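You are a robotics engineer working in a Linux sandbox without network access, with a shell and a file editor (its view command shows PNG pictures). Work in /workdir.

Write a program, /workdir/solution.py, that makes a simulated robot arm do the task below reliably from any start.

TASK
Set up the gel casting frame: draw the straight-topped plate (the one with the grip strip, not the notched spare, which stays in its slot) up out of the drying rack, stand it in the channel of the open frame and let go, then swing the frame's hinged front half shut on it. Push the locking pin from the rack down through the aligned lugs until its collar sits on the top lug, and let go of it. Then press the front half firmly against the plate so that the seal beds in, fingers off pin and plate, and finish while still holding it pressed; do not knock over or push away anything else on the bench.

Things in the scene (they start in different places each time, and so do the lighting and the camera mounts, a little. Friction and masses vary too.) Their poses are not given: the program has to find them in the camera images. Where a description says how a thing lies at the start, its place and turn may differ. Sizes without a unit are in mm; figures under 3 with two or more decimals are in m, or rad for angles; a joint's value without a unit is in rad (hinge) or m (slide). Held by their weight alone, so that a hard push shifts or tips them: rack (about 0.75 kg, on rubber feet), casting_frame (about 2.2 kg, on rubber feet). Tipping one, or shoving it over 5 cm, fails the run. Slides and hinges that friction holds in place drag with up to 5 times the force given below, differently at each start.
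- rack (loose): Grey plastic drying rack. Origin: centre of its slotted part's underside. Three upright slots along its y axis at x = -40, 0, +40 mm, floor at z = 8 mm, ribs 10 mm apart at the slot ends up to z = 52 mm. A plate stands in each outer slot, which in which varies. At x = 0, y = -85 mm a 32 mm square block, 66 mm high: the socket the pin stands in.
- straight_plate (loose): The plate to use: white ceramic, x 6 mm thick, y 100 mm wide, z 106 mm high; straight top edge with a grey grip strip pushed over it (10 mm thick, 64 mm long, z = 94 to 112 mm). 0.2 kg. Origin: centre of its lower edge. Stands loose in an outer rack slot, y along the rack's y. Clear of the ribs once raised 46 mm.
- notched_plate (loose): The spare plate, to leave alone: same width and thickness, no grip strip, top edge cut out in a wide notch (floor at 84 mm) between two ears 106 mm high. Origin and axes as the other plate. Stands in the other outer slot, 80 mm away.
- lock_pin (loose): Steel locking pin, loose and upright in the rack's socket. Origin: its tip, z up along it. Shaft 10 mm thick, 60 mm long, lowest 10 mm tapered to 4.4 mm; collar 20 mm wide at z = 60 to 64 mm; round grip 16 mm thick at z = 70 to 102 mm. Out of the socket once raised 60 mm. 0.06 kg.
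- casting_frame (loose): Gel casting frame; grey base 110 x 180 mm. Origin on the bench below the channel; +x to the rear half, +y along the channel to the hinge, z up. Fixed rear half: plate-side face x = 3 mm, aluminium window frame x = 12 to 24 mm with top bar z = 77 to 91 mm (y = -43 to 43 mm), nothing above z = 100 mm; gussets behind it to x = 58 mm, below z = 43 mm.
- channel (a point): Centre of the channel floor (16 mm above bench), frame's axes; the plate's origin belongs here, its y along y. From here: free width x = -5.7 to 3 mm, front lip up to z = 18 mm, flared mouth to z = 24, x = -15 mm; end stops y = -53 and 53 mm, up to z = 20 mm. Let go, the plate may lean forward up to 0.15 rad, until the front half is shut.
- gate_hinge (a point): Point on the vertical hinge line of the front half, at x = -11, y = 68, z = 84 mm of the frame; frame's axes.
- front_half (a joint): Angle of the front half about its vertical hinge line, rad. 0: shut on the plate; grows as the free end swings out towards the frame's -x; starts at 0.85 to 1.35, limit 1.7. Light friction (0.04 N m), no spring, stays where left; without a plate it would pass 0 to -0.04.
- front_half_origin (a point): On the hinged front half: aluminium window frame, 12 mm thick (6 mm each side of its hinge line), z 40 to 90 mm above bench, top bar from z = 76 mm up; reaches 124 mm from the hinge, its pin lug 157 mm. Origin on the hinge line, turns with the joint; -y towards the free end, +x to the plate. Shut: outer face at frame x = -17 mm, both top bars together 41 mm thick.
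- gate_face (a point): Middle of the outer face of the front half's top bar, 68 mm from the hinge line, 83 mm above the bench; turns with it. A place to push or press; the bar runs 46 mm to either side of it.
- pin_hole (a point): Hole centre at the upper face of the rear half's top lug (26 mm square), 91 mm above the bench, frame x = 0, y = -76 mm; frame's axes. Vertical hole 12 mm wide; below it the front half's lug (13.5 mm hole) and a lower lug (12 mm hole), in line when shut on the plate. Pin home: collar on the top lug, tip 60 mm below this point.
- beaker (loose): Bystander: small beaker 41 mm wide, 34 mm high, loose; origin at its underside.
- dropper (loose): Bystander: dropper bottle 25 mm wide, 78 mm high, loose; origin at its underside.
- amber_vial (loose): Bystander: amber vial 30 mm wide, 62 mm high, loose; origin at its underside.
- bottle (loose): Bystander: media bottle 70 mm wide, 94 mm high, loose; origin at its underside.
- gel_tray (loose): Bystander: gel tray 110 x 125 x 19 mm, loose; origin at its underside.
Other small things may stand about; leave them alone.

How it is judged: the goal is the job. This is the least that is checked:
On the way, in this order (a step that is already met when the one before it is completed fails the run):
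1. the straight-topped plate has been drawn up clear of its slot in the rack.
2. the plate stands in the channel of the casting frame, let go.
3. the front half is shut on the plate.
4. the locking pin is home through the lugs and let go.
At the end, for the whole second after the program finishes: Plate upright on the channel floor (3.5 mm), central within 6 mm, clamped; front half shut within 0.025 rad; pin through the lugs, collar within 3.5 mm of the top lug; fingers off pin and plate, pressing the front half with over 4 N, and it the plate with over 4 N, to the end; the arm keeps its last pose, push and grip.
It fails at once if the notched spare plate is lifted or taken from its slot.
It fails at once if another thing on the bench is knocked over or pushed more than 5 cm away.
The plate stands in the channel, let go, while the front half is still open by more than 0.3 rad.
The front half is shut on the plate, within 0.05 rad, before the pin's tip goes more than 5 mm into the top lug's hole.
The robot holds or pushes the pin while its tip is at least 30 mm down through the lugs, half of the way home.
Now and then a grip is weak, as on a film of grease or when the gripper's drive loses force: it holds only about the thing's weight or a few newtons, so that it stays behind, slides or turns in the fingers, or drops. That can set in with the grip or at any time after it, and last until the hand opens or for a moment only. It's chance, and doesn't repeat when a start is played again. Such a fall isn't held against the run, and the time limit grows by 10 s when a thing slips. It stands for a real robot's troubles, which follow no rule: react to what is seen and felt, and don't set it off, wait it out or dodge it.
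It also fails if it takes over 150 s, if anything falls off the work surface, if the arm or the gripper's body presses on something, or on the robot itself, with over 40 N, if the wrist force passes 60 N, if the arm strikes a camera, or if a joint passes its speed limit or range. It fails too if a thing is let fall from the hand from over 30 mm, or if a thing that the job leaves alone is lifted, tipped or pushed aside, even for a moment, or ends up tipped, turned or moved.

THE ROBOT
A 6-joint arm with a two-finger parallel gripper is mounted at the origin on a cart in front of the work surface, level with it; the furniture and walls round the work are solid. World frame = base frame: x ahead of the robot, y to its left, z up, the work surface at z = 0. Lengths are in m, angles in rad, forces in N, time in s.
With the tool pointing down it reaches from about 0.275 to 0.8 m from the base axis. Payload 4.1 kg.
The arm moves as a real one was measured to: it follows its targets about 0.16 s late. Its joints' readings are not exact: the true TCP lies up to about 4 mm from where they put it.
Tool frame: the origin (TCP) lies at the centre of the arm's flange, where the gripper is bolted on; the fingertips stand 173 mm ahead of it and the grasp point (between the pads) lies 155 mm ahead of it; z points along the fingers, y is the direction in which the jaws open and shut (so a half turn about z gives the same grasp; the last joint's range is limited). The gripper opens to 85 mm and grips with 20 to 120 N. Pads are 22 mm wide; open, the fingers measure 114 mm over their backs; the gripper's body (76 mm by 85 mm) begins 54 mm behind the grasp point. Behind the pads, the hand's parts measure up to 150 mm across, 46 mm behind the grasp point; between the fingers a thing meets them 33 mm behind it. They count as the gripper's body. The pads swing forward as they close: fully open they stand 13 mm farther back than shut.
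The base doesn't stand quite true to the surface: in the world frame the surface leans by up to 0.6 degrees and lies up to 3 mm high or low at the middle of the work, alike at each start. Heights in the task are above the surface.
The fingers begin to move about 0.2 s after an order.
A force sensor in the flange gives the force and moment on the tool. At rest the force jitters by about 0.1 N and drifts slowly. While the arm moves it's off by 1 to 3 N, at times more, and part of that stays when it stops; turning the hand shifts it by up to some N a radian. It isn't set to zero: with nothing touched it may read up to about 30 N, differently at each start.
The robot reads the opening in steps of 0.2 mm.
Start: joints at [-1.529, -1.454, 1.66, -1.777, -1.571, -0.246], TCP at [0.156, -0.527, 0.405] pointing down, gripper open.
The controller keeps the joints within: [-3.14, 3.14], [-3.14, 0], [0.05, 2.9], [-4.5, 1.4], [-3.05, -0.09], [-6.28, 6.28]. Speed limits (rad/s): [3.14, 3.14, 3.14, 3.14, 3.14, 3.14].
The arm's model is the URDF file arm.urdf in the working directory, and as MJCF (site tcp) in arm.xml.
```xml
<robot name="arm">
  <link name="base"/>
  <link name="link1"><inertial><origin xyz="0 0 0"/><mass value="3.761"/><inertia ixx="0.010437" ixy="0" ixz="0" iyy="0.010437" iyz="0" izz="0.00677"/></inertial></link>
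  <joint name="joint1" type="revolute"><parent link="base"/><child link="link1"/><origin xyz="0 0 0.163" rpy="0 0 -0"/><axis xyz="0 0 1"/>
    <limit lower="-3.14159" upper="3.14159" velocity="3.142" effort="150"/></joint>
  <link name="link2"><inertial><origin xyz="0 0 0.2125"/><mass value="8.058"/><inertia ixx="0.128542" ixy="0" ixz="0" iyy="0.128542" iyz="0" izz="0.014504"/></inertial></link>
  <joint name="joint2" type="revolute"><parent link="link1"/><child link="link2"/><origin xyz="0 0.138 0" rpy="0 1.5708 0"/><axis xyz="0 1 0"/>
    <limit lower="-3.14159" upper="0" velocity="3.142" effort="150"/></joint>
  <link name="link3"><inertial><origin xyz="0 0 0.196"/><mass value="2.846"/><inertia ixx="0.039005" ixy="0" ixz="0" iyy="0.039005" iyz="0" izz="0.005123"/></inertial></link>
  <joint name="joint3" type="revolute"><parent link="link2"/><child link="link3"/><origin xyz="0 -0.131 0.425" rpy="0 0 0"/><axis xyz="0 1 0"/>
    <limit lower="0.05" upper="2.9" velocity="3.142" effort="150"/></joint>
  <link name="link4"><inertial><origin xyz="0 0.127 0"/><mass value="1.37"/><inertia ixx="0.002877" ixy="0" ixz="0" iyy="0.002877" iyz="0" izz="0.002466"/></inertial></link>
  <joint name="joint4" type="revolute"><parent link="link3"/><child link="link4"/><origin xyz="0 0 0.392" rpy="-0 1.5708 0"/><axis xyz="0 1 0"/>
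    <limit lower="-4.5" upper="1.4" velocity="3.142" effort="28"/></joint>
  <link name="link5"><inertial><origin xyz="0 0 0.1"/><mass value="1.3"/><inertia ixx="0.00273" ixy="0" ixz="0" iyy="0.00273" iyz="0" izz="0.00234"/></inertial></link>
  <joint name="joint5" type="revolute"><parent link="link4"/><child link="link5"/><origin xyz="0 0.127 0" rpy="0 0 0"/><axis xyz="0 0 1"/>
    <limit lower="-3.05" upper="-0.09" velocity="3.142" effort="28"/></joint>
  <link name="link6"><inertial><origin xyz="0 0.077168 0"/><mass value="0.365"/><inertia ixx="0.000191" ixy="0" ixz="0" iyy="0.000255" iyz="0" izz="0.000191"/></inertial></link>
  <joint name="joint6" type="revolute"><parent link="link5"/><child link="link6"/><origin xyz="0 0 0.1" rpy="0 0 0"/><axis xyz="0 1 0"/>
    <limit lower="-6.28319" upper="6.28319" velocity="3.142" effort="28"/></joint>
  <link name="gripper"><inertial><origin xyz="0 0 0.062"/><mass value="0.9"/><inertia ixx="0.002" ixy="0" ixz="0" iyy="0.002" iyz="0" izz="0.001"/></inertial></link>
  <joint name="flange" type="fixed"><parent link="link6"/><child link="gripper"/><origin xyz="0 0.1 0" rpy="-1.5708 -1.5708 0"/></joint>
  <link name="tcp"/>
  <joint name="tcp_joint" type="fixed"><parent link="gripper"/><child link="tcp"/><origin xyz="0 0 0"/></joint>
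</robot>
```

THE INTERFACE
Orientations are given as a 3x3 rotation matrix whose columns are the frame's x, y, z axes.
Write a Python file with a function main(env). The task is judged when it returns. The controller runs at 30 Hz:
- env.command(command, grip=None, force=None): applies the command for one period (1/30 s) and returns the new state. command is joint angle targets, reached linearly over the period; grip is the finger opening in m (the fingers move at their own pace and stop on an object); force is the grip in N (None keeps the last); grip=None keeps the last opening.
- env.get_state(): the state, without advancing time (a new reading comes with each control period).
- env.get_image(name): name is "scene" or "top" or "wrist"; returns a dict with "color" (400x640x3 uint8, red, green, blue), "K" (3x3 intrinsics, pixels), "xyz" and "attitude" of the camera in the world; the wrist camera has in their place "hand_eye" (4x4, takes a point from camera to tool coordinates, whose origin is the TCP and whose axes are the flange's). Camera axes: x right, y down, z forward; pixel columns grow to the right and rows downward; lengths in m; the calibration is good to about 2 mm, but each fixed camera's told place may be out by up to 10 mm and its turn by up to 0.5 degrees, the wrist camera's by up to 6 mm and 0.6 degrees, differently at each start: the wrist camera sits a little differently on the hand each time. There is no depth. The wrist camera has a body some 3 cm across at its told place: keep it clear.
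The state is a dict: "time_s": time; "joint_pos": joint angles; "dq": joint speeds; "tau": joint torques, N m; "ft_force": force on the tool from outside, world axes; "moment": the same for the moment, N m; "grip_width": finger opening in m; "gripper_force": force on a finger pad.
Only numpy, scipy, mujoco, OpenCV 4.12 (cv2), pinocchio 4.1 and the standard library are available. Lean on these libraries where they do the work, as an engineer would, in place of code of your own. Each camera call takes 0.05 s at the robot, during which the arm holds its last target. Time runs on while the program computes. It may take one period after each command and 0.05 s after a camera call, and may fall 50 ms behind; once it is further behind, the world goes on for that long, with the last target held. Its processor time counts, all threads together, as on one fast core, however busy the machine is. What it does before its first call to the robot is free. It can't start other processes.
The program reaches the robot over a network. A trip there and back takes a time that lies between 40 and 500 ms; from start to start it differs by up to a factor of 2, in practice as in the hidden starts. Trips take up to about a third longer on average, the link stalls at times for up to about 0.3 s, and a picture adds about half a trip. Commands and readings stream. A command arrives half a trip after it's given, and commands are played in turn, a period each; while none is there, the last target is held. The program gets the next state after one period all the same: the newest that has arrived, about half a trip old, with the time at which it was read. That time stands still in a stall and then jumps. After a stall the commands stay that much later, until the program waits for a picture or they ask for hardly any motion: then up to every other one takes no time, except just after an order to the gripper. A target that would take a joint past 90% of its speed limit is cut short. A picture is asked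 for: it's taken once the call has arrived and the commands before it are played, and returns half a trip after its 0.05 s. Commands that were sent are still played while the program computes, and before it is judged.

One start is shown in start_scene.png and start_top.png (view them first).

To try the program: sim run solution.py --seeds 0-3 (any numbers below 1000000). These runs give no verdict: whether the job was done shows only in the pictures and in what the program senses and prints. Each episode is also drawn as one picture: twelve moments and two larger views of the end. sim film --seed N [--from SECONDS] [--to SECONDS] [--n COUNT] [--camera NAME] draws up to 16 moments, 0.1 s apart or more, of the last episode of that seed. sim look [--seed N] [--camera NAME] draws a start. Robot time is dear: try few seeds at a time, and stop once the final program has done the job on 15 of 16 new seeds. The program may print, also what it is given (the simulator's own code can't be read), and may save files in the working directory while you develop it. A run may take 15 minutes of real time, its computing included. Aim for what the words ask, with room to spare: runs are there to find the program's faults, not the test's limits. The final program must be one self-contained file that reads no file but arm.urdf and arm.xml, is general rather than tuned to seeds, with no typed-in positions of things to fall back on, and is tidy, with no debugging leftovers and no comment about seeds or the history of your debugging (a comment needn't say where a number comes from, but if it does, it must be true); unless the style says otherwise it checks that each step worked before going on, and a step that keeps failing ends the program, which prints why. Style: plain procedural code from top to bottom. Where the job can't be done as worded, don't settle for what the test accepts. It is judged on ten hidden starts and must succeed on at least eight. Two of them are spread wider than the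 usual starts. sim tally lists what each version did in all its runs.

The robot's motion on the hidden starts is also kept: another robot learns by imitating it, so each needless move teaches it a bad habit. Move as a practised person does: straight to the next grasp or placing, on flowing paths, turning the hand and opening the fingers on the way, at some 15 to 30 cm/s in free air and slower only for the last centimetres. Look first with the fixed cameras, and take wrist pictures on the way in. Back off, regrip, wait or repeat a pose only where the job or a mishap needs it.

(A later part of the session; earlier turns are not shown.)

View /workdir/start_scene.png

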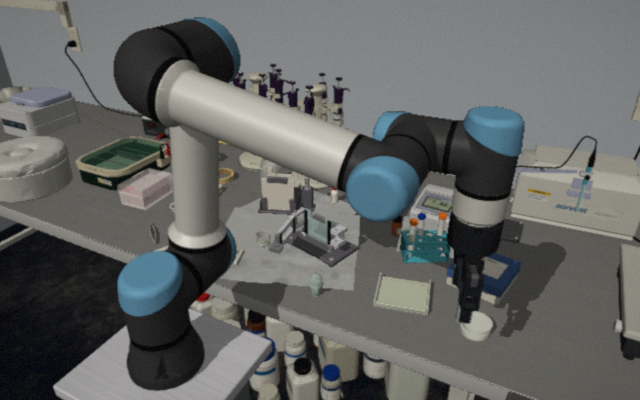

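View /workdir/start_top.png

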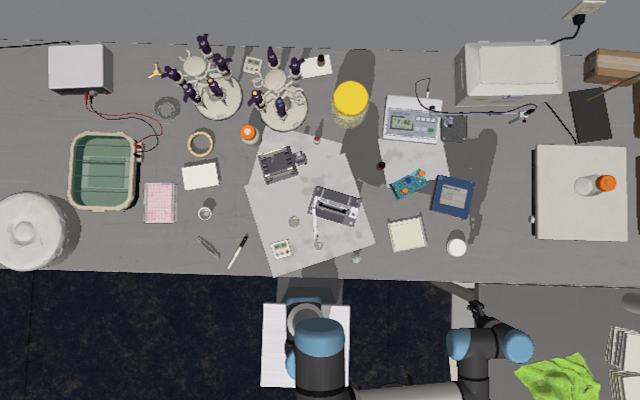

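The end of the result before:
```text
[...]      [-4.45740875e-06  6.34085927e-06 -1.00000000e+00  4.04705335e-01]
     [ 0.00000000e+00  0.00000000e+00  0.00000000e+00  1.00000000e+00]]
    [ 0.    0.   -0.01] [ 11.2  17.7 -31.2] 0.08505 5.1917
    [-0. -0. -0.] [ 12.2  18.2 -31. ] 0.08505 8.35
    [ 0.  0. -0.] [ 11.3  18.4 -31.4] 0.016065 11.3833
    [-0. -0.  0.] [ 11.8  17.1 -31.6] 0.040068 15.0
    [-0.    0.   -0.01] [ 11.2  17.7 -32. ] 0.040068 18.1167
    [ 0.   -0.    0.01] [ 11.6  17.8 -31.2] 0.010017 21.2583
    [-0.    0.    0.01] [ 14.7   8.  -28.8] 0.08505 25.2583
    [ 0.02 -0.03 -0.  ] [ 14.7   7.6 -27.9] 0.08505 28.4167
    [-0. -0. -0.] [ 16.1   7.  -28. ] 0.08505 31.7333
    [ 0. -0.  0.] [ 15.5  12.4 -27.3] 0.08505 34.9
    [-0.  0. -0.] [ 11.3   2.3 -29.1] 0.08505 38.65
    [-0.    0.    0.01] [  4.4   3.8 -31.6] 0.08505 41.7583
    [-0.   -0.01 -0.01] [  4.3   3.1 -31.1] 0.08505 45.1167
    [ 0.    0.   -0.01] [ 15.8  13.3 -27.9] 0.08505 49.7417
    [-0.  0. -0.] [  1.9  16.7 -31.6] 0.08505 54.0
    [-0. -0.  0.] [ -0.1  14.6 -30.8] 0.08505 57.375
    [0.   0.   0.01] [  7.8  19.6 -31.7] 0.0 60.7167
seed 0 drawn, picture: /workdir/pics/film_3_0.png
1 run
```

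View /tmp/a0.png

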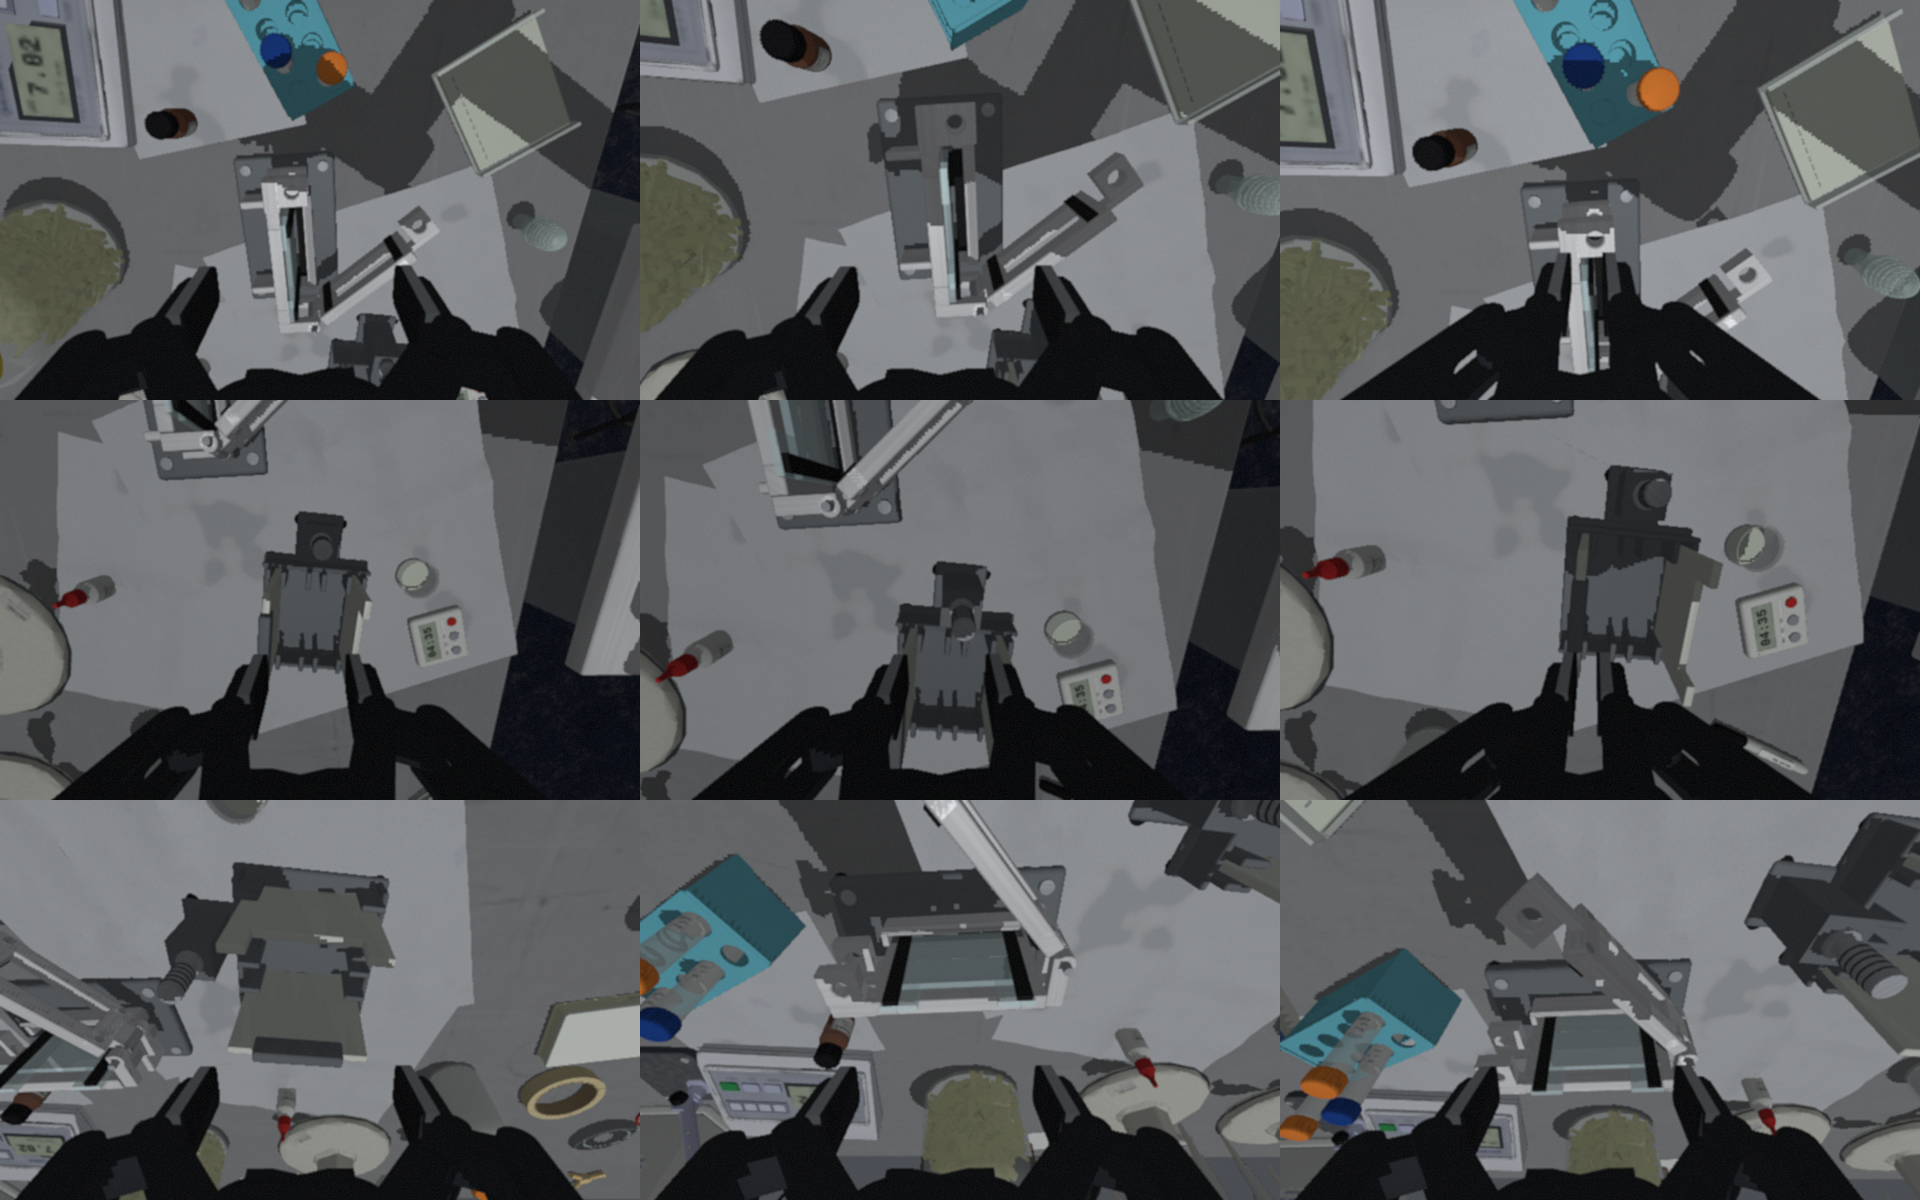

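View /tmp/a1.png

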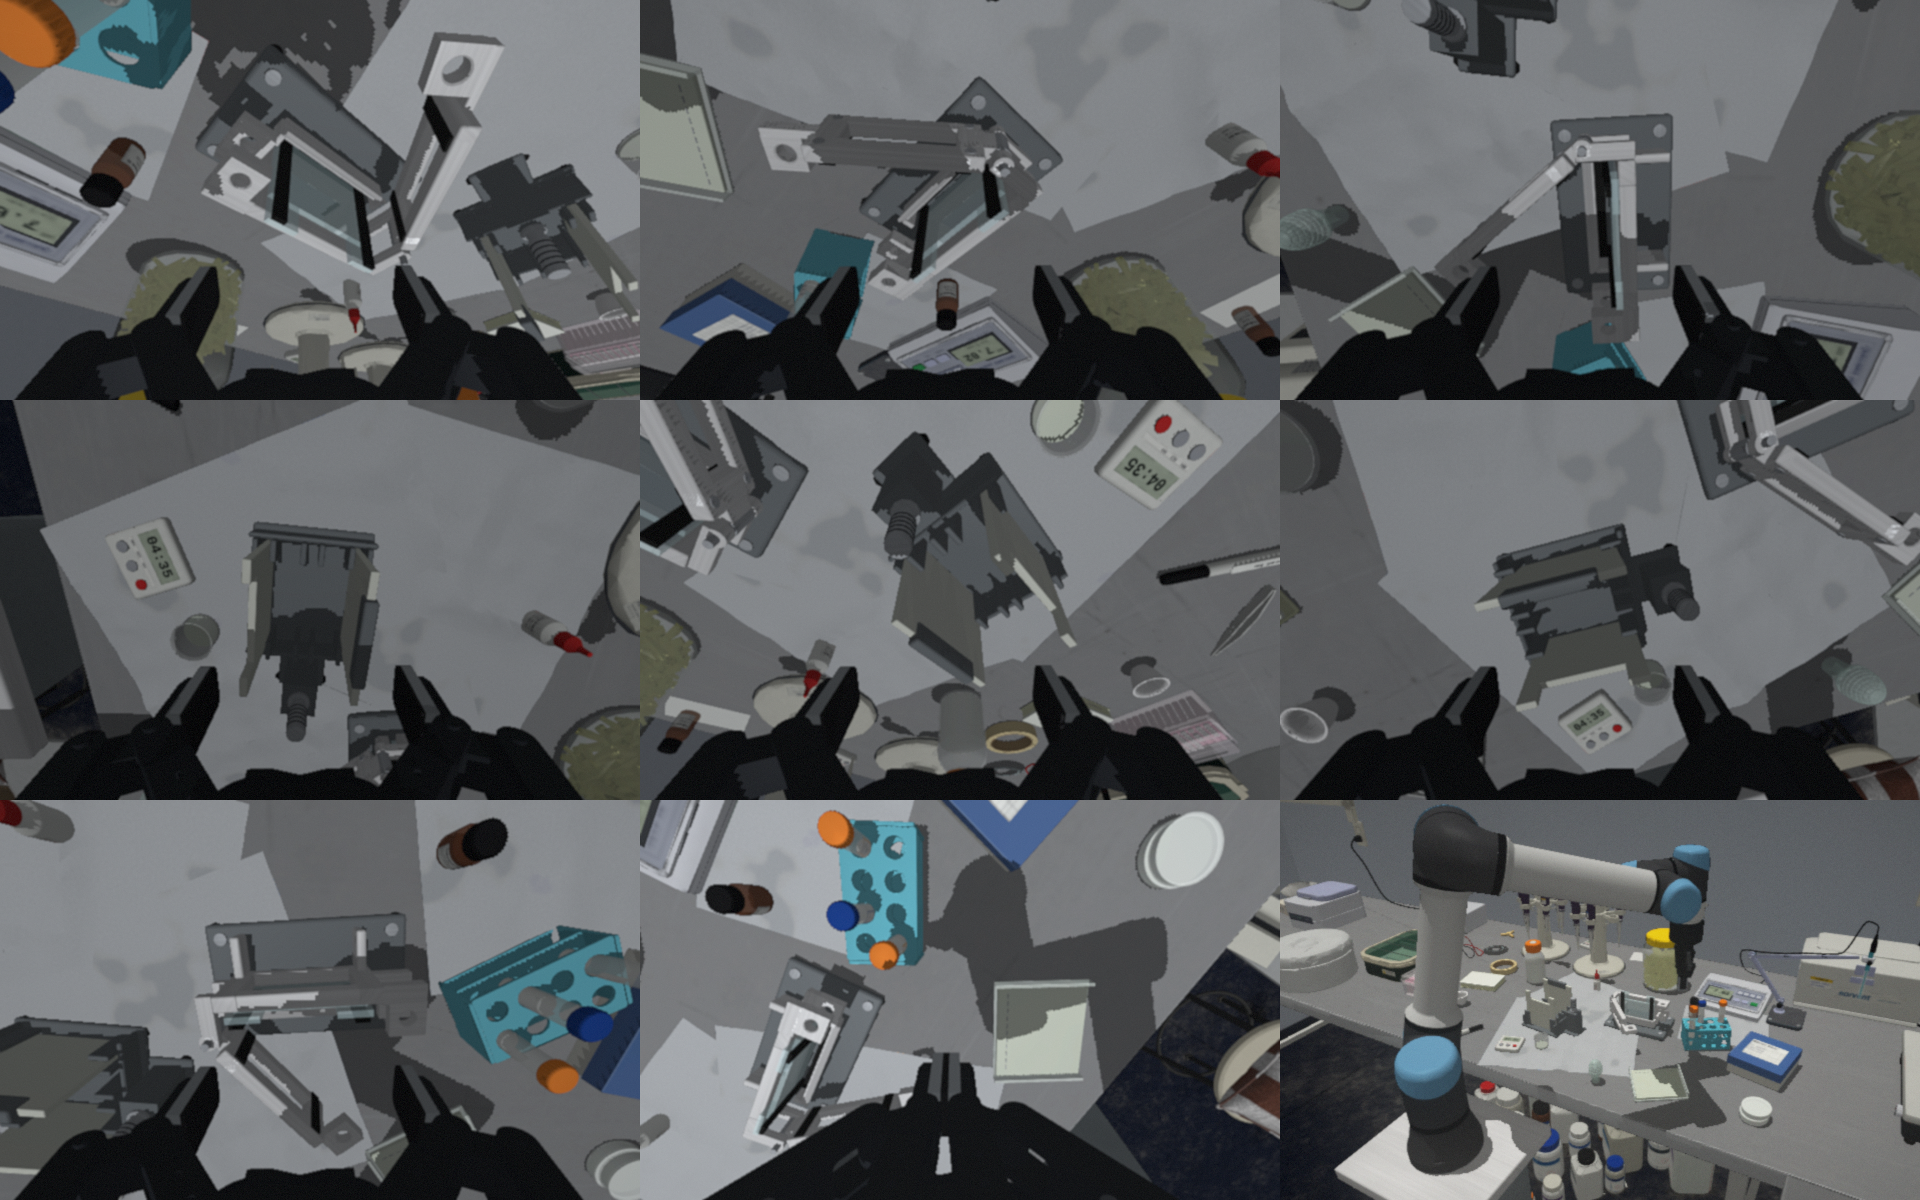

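```bash
cd /workdir; cat > dev/zoom.py <<E
import cv2,numpy as np,pickle,sys
d=pickle.load(open('data/survey0.pkl','rb'))
def z(i,x,y,w=320,h=280,s=3):
    im=d['w'][i]['color'][y:y+h,x:x+w,::-1].astype(np.float32)
    im=(255*np.clip(im/190,0,1)**0.65).astype(np.uint8)
    return cv2.resize(im,None,fx=s,fy=s,interpolation=cv2.INTER_CUBIC)
cv2.imwrite('/tmp/a0.png',np.vstack([np.hstack([z(1,210,70),z(9,190,20)]),np.hstack([z(7,150,0),z(15,160,100)])]))
cv2.imwrite('/tmp/a1.png',np.vstack([np.hstack([z(5,200,50),z(6,130,30)]),np.hstack([z(12,160,90),z(13,170,20)])]))
E
python dev/zoom.py
```

View /tmp/a0.png

View /tmp/a1.png

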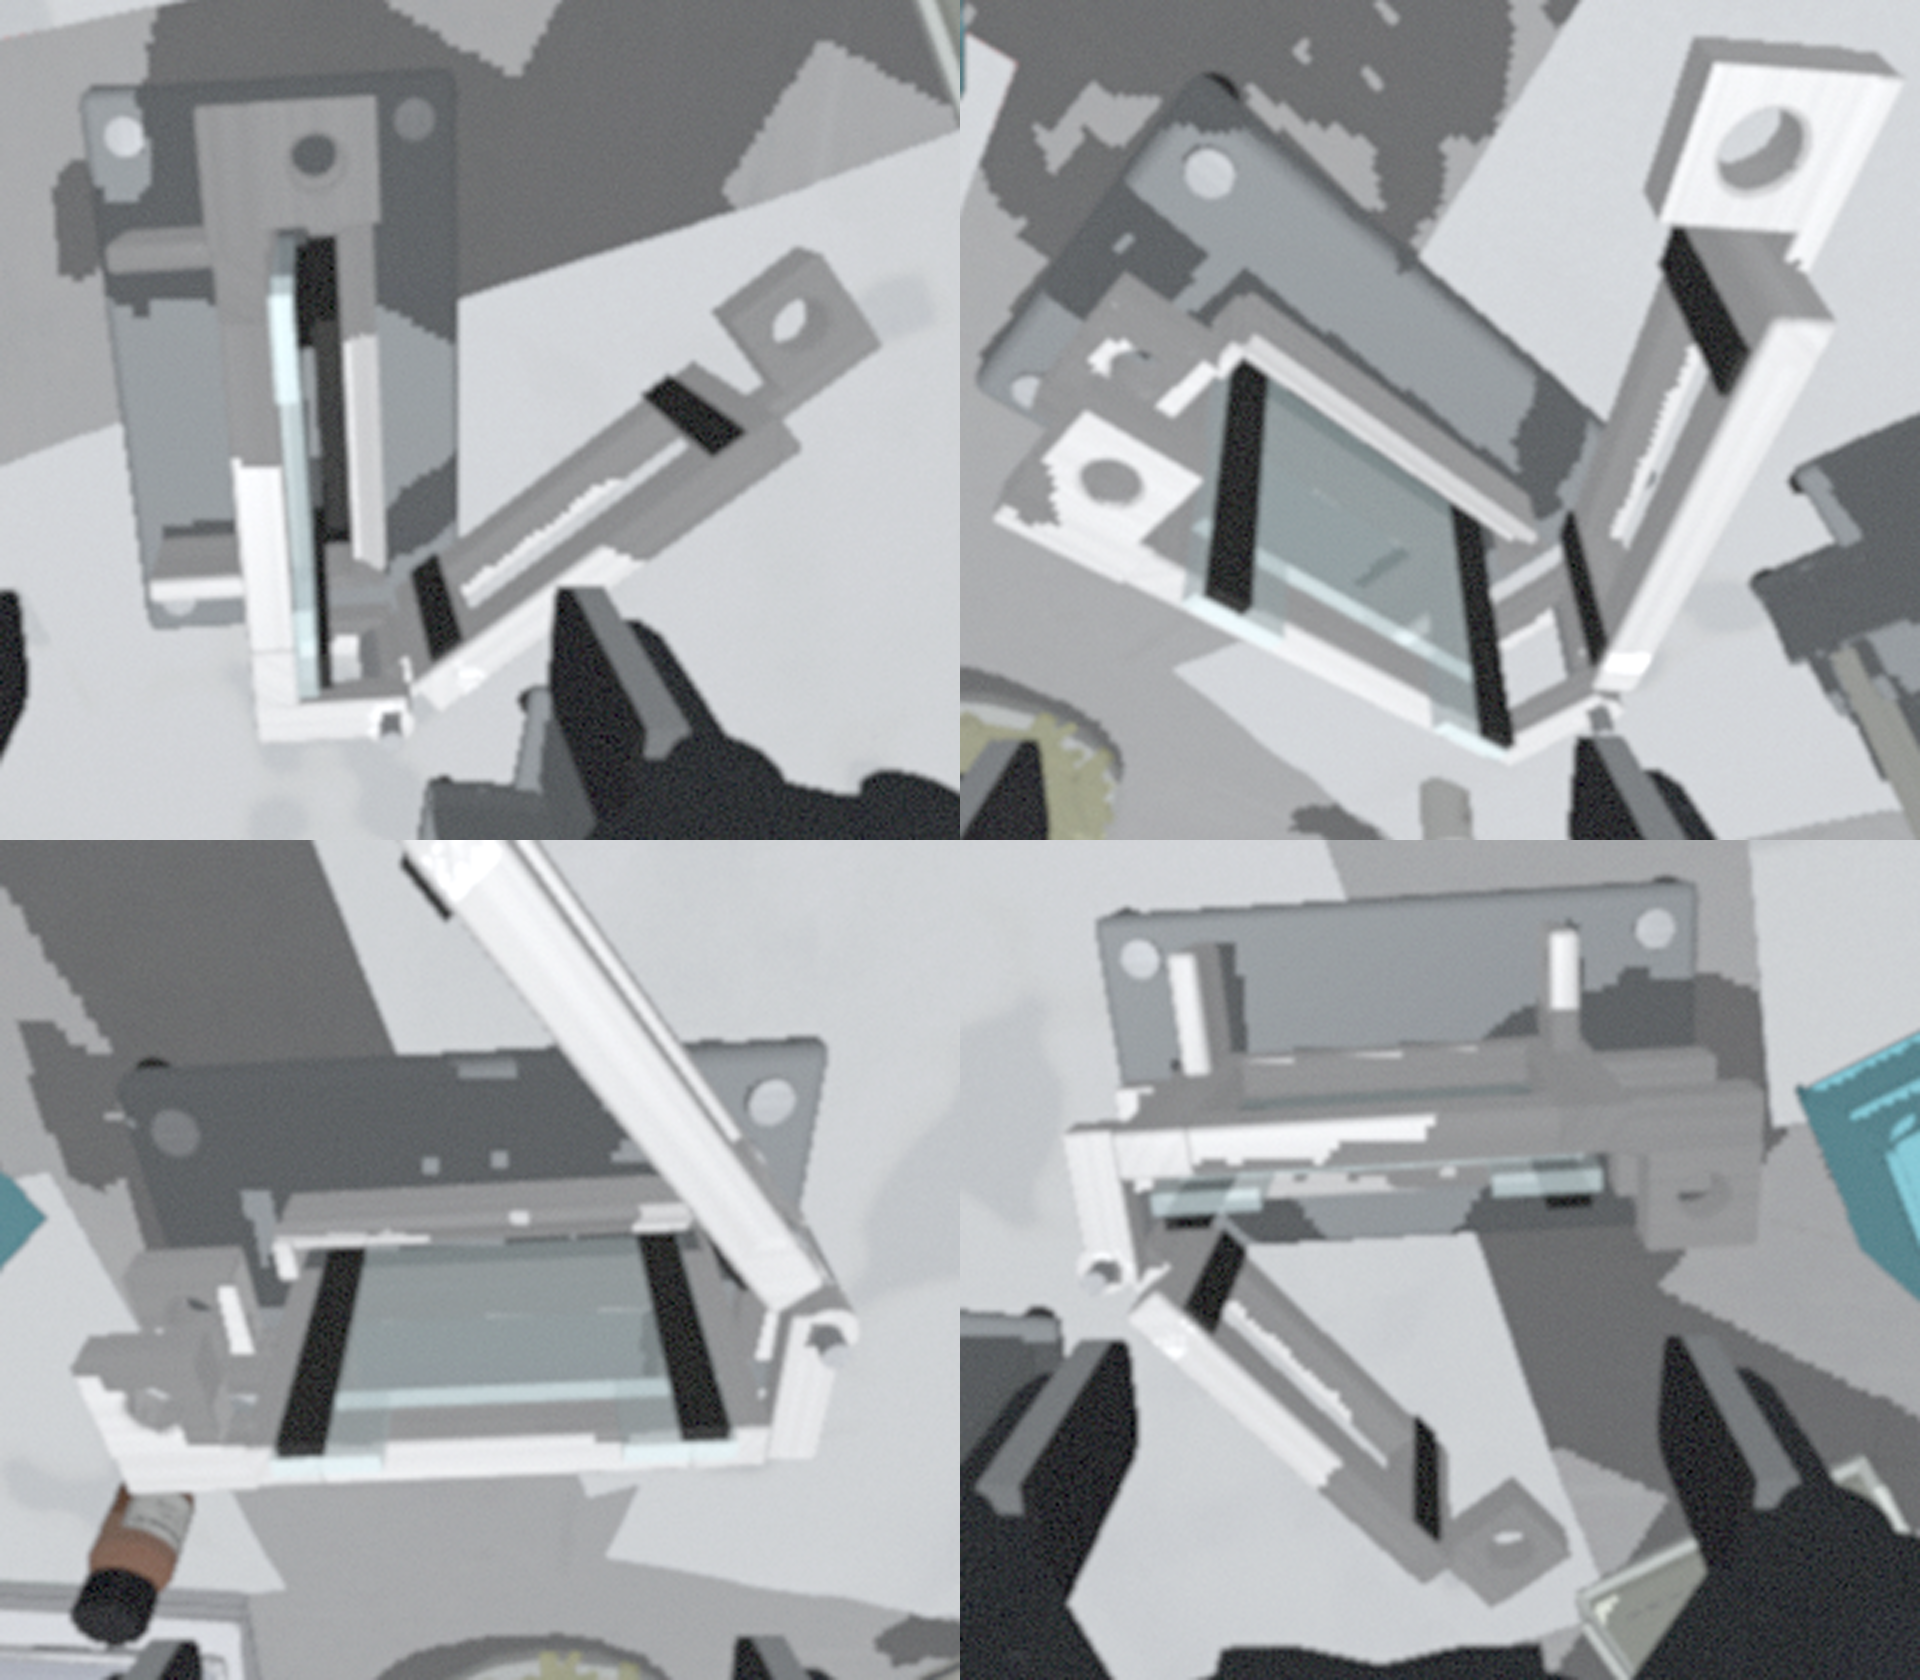

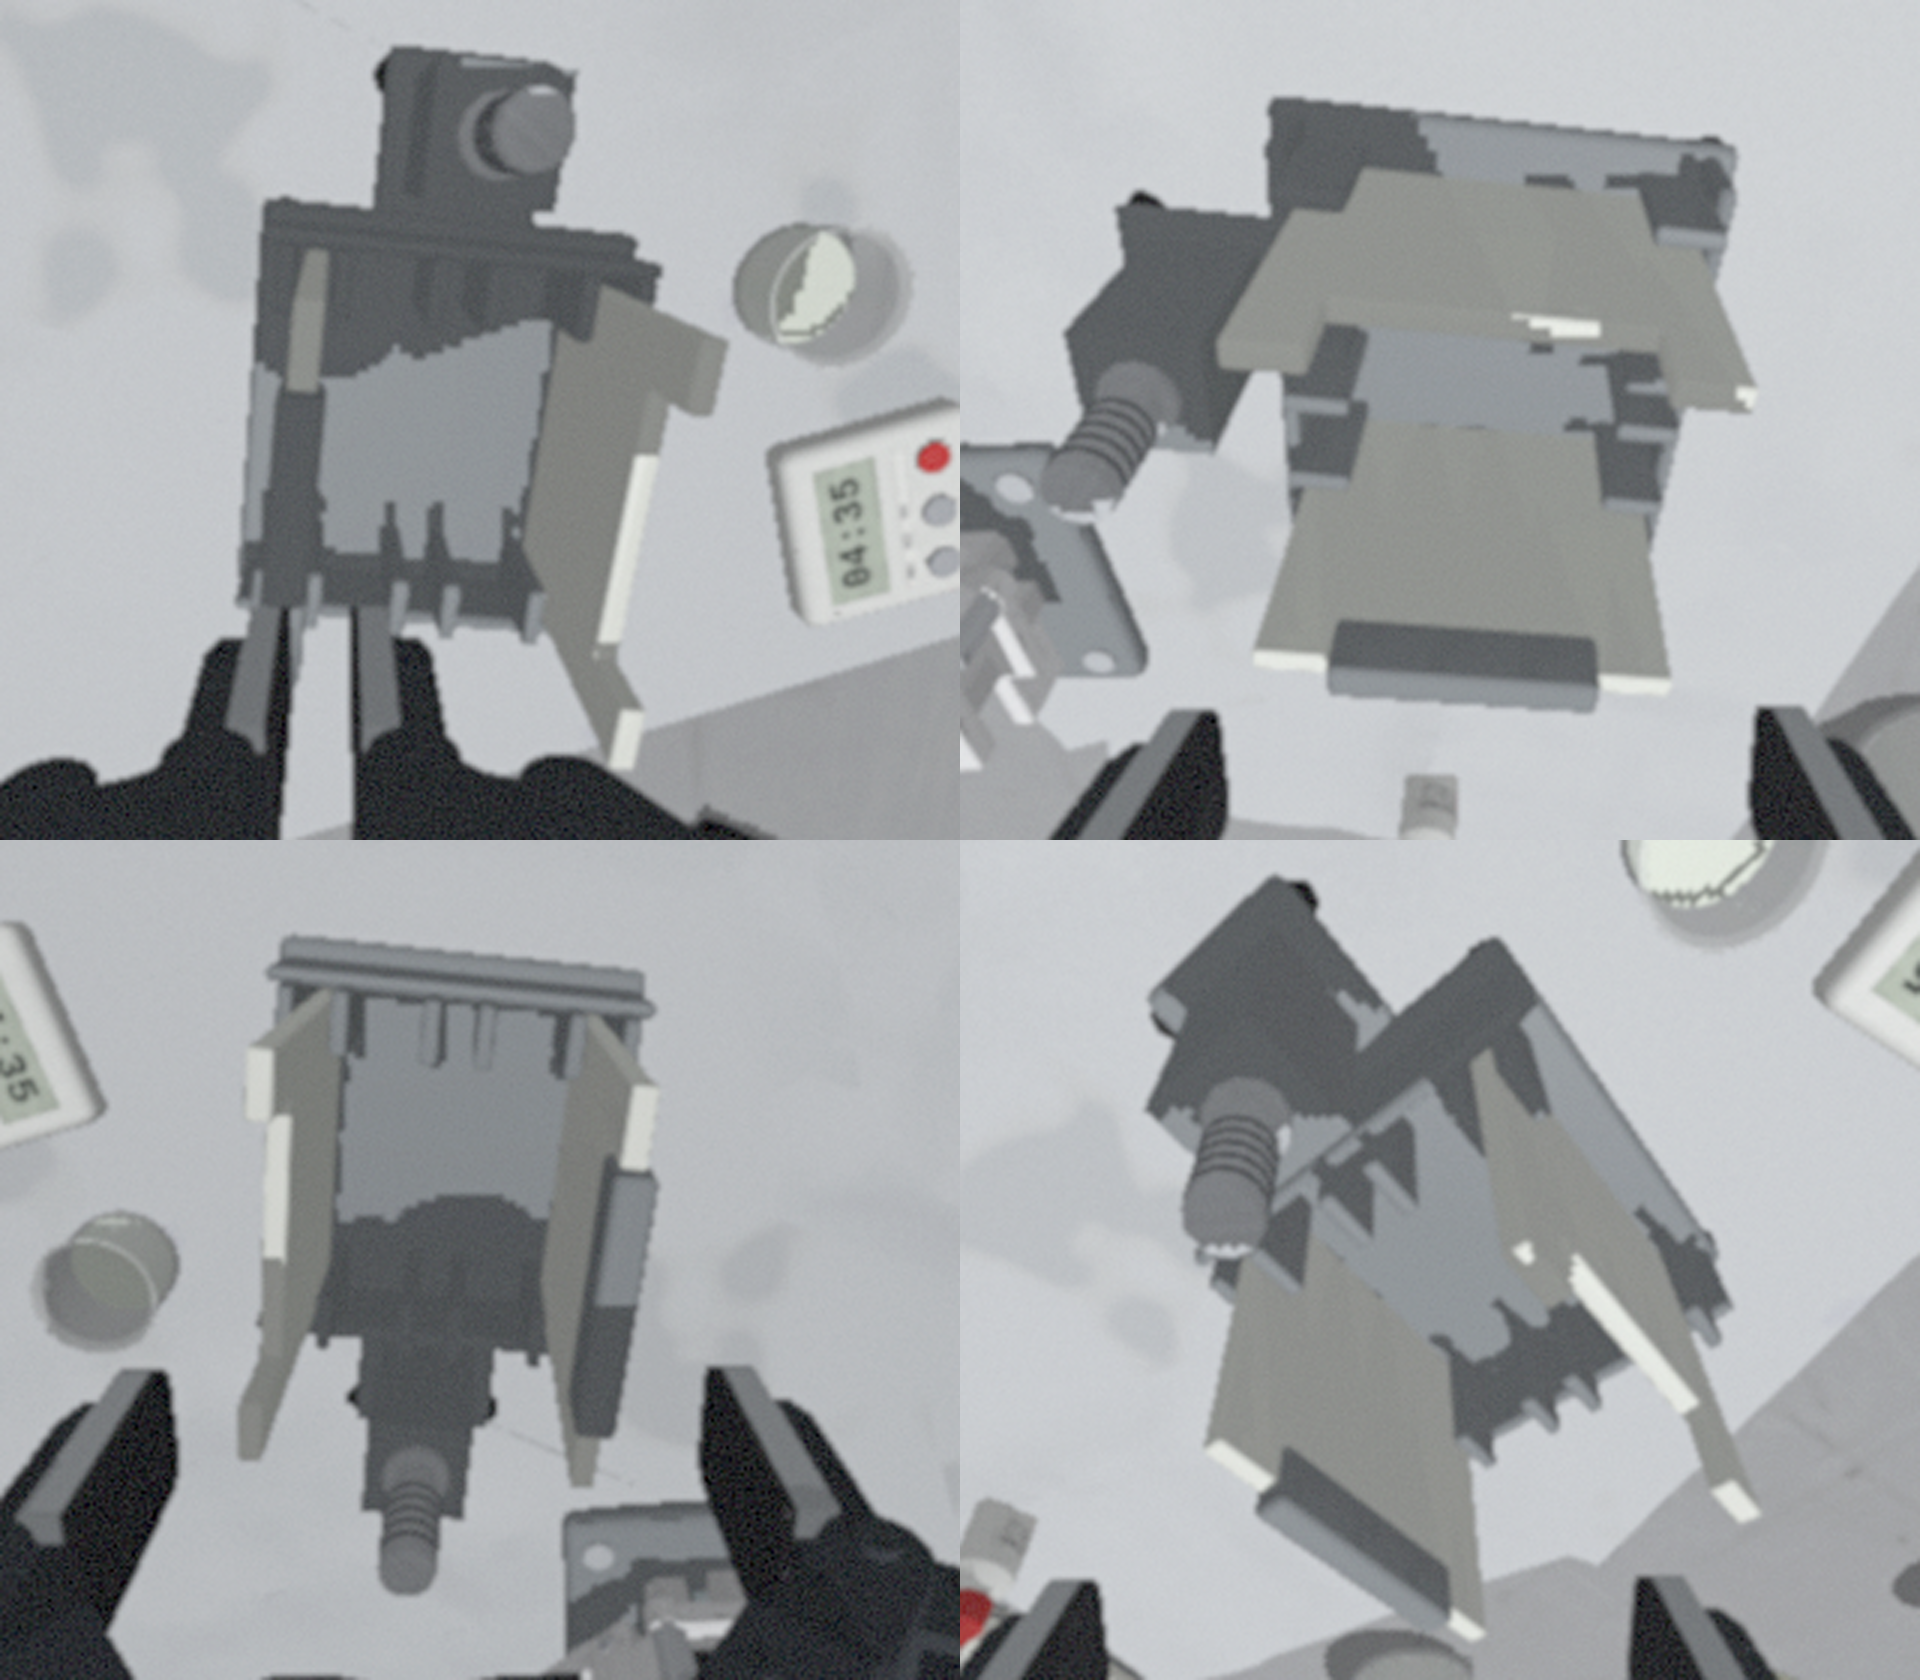

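```bash
cd /workdir; cat > dev/tri.py <<'E'
exec(open('dev/kin.py').read())
from scipy.optimize import least_squares
np.set_printoptions(precision=1,suppress=True)
d=pickle.load(open('data/survey0.pkl','rb'));W=d['w']
V=dict(A=(1,210,70,0,0),B=(9,190,20,960,0),C=(7,150,0,0,840),D=(15,160,100,960,840),a=(5,200,50,0,0),b=(6,130,30,960,0),c=(12,160,90,0,840),d=(13,170,20,960,840))
P=dict(s_fm=dict(A=(414,119),B=(1209,172),C=(176,1133)),s_rm=dict(A=(124,135),D=(1655,928)),s_rp=dict(A=(177,598),D=(1140,958),b=(1098,662)),s_fp=dict(C=(771,1100),b=(1014,488)),
hole=dict(A=(316,160),B=(1112,482),D=(1702,1195)),ghole=dict(A=(800,325),B=(1764,152),D=(1510,1547)),
gl_in=dict(A=(714,313),B=(1660,220)),gl_if=dict(A=(818,256),B=(1715,62)),gl_of=dict(A=(881,346),B=(1900,77),D=(1493,1606)),gl_if_low=dict(A=(802,247),B=(1695,38)),
gtop=dict(A=(801,447),B=(1833,321),D=(1424,1582)),
gseal_t1=dict(A=(745,432),B=(1749,354)),gseal_t2=dict(A=(714,455),B=(1724,396)),gseal_b1=dict(A=(671,376),B=(1678,228)),gseal_b2=dict(A=(642,396),B=(1661,263)),
gseal2_b=dict(A=(435,556),B=(1570,512),D=(1246,1245)),
seal_mt1=dict(B=(1205,598),C=(276,1455)),seal_mt2=dict(B=(1247,612),C=(322,1455)),seal_pt1=dict(B=(1480,738),C=(683,1440)),seal_pt2=dict(B=(1512,745),C=(729,1438)),
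toprear_m=dict(A=(195,108),B=(995,517),C=(128,1492),D=(1762,1092)),lug_fm=dict(A=(377,97),B=(1087,412),C=(74,1368),D=(1757,1243)),lug_fp=dict(A=(380,221),B=(1202,481),D=(1647,1249)),
toprear_p=dict(A=(259,741),C=(813,1457),D=(1067,1133)),hingetop=dict(A=(392,730),C=(833,1352),D=(1100,1280)),
lip_p=dict(A=(385,568),B=(1535,538)),lip_m=dict(B=(1255,338),C=(278,1232)),
glass_m=dict(A=(268,295),B=(1185,603),C=(272,1476),D=(1602,1170)),
gus_m=dict(A=(107,258),D=(1577,930)),gus_p=dict(A=(152,600),D=(1168,955)),
base_rm=dict(A=(82,88),D=(1695,883)),base_rp=dict(A=(150,629),D=(1097,918)),base_fm=dict(A=(456,68),C=(120,1072),B=(1205,68)),
R_pin=dict(a=(531,130),b=(1078,492),c=(408,1568),d=(1225,1220)),
R_base_mm=dict(a=(637,238),b=(1272,98),d=(1497,937)),R_base_mp=dict(b=(1736,146),c=(283,937)),
R_tab_m=dict(b=(1117,207),d=(1277,875)),R_tab_p=dict(a=(390,47),d=(1148,993)),
R_sock_mm=dict(a=(577,72),b=(1065,332)),R_sock_pp=dict(b=(1214,452),d=(1243,1160)),
R_ear_mm=dict(a=(728,343),b=(1218,345)),R_ear_mp=dict(a=(642,712),b=(1757,388),c=(248,1047),d=(1760,1512)),
R_plate_m=dict(b=(1255,665),d=(1205,1447),c=(592,1485)),R_plate_p=dict(b=(1670,692),c=(657,1087),d=(1475,1640)),
R_rib1=dict(a=(400,585),b=(1618,433),c=(483,1066)),R_rib2=dict(a=(450,590),b=(1626,388),c=(428,1063)),
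R_wall_pp=dict(a=(237,605),c=(656,1010)))
names=list(P);K=W[0]['K']
def cam(i,h):
    E=np.eye(4);E[:3,:3]=Rot.from_rotvec(h[3:6]).as_matrix();E[:3,3]=h[:3];return fk(W[i]['q'])@W[i]['hand_eye']@E
def res(x):
    r=[];C={k:np.linalg.inv(cam(v[0],x)) for k,v in V.items()}
    for n,p in zip(names,x[6:].reshape(-1,3)):
        for k,(u,v) in P[n].items():
            _,ox,oy,px,py=V[k];c=K@(C[k]@np.r_[p,1])[:3]
            r+=list(c[:2]/c[2]-[(u-px+.5)/3-.5+ox,(v-py+.5)/3-.5+oy])
    return np.r_[r,x[:3]/.004,x[3:6]/.007]
s=least_squares(res,np.r_[np.zeros(6),np.concatenate([[.5,.07,.05] if n[0]=='R' else [.6,-.17,.05] for n in names])],loss='soft_l1',x_scale=.01)
print(s.x[:6]*1000,np.median(abs(s.fun)));X=dict(zip(names,s.x[6:].reshape(-1,3)*1000))
y=X['toprear_p']-X['toprear_m'];yaw=np.arctan2(-y[0],y[1]);R=Rot.from_euler('z',yaw).as_matrix();o=X['hole']-R@[0,-76,91];print(o,yaw)
g=R.T@(X['gl_of']-o)-[-11,68,0];ga=np.arctan2(-g[0],-g[1])-np.arctan(6/157);print(ga)
y=X['R_base_mp']-X['R_base_mm'];yr=np.arctan2(-y[0],y[1]);R2=Rot.from_euler('z',yr).as_matrix();o2=X['R_pin']-R2@[0,-85,108];print(o2,yr)
for n in names:
    p=R2.T@(X[n]-o2) if n[0]=='R' else R.T@(X[n]-o)
    if n[0]=='g' and n[:3] not in('gus','gla'):p=Rot.from_euler('z',ga).apply(p-[-11,68,0])
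    print(n,p)
E
python dev/tri.py
```

```text
[-3.7 -4.3 -1.3  1.9  6.5  3.2] 0.2747527334421562
[ 595.6 -163.7    0.5] 0.061472284143412645
0.9266535484082492
[504.   65.5  -0.3] -0.09465559596704065
s_fm [-29.4 -81.9  14.3]
s_rm [ 55.6 -82.   15.2]
s_rp [56.3 71.  17.9]
s_fp [-30.   71.2  17.3]
hole [  0. -76.  91.]
ghole [  10.9 -143.7   70.6]
gl_in [  22.4 -128.1   66.1]
gl_if [  23.7 -156.4   69.9]
gl_of [  -6.  -156.9   70.8]
gl_if_low [  24.9 -157.1   62. ]
gtop [  -5.1 -123.5   88.4]
gseal_t1 [   6.3 -115.3   87.7]
gseal_t2 [   7.2 -106.3   88.7]
gseal_b1 [   7.3 -114.7   42.9]
gseal_b2 [   7.  -105.1   40.8]
gseal2_b [  6.4 -26.8  42. ]
seal_mt1 [  5.6 -48.1 102.2]
seal_mt2 [  5.1 -38.  102. ]
seal_pt1 [  6.8  39.1 101.8]
seal_pt2 [  5.1  48.6 102.4]
toprear_m [ 24.6 -88.8  91.5]
lug_fm [-13.2 -88.8  91.8]
lug_fp [-12.9 -62.8  91.9]
toprear_p [24.6 72.4 90.6]
hingetop [-10.7  68.8  95.6]
lip_p [-13.6  51.3  39.5]
lip_m [-13.  -54.7  37.8]
glass_m [ 11.7 -49.9 101.5]
gus_m [ 58.7 -52.4  47.8]
gus_p [59.2 56.1 43.3]
base_rm [ 67.6 -95.7   8.1]
base_rp [68.4 83.8 15. ]
base_fm [-43.4 -94.8   4.7]
R_pin [  0. -85. 108.]
R_base_mm [-57.1 -61.7   4.5]
R_base_mp [-57.1  65.4   5.5]
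R_tab_m [ -23.  -108.3    4. ]
R_tab_p [  25.  -109.2    0.4]
R_sock_mm [ -16.2 -100.1   67.7]
R_sock_pp [ 17.9 -73.3  51.1]
R_ear_mm [-43.1 -49.1 116.5]
R_ear_mp [-43.2  50.9 115.6]
R_plate_m [ 43.  -49.5 115.4]
R_plate_p [ 42.3  51.3 117.3]
R_rib1 [ 8.3 39.4 54.2]
R_rib2 [-6.6 39.  55.2]
R_wall_pp [56.5 57.9 40.4]
```

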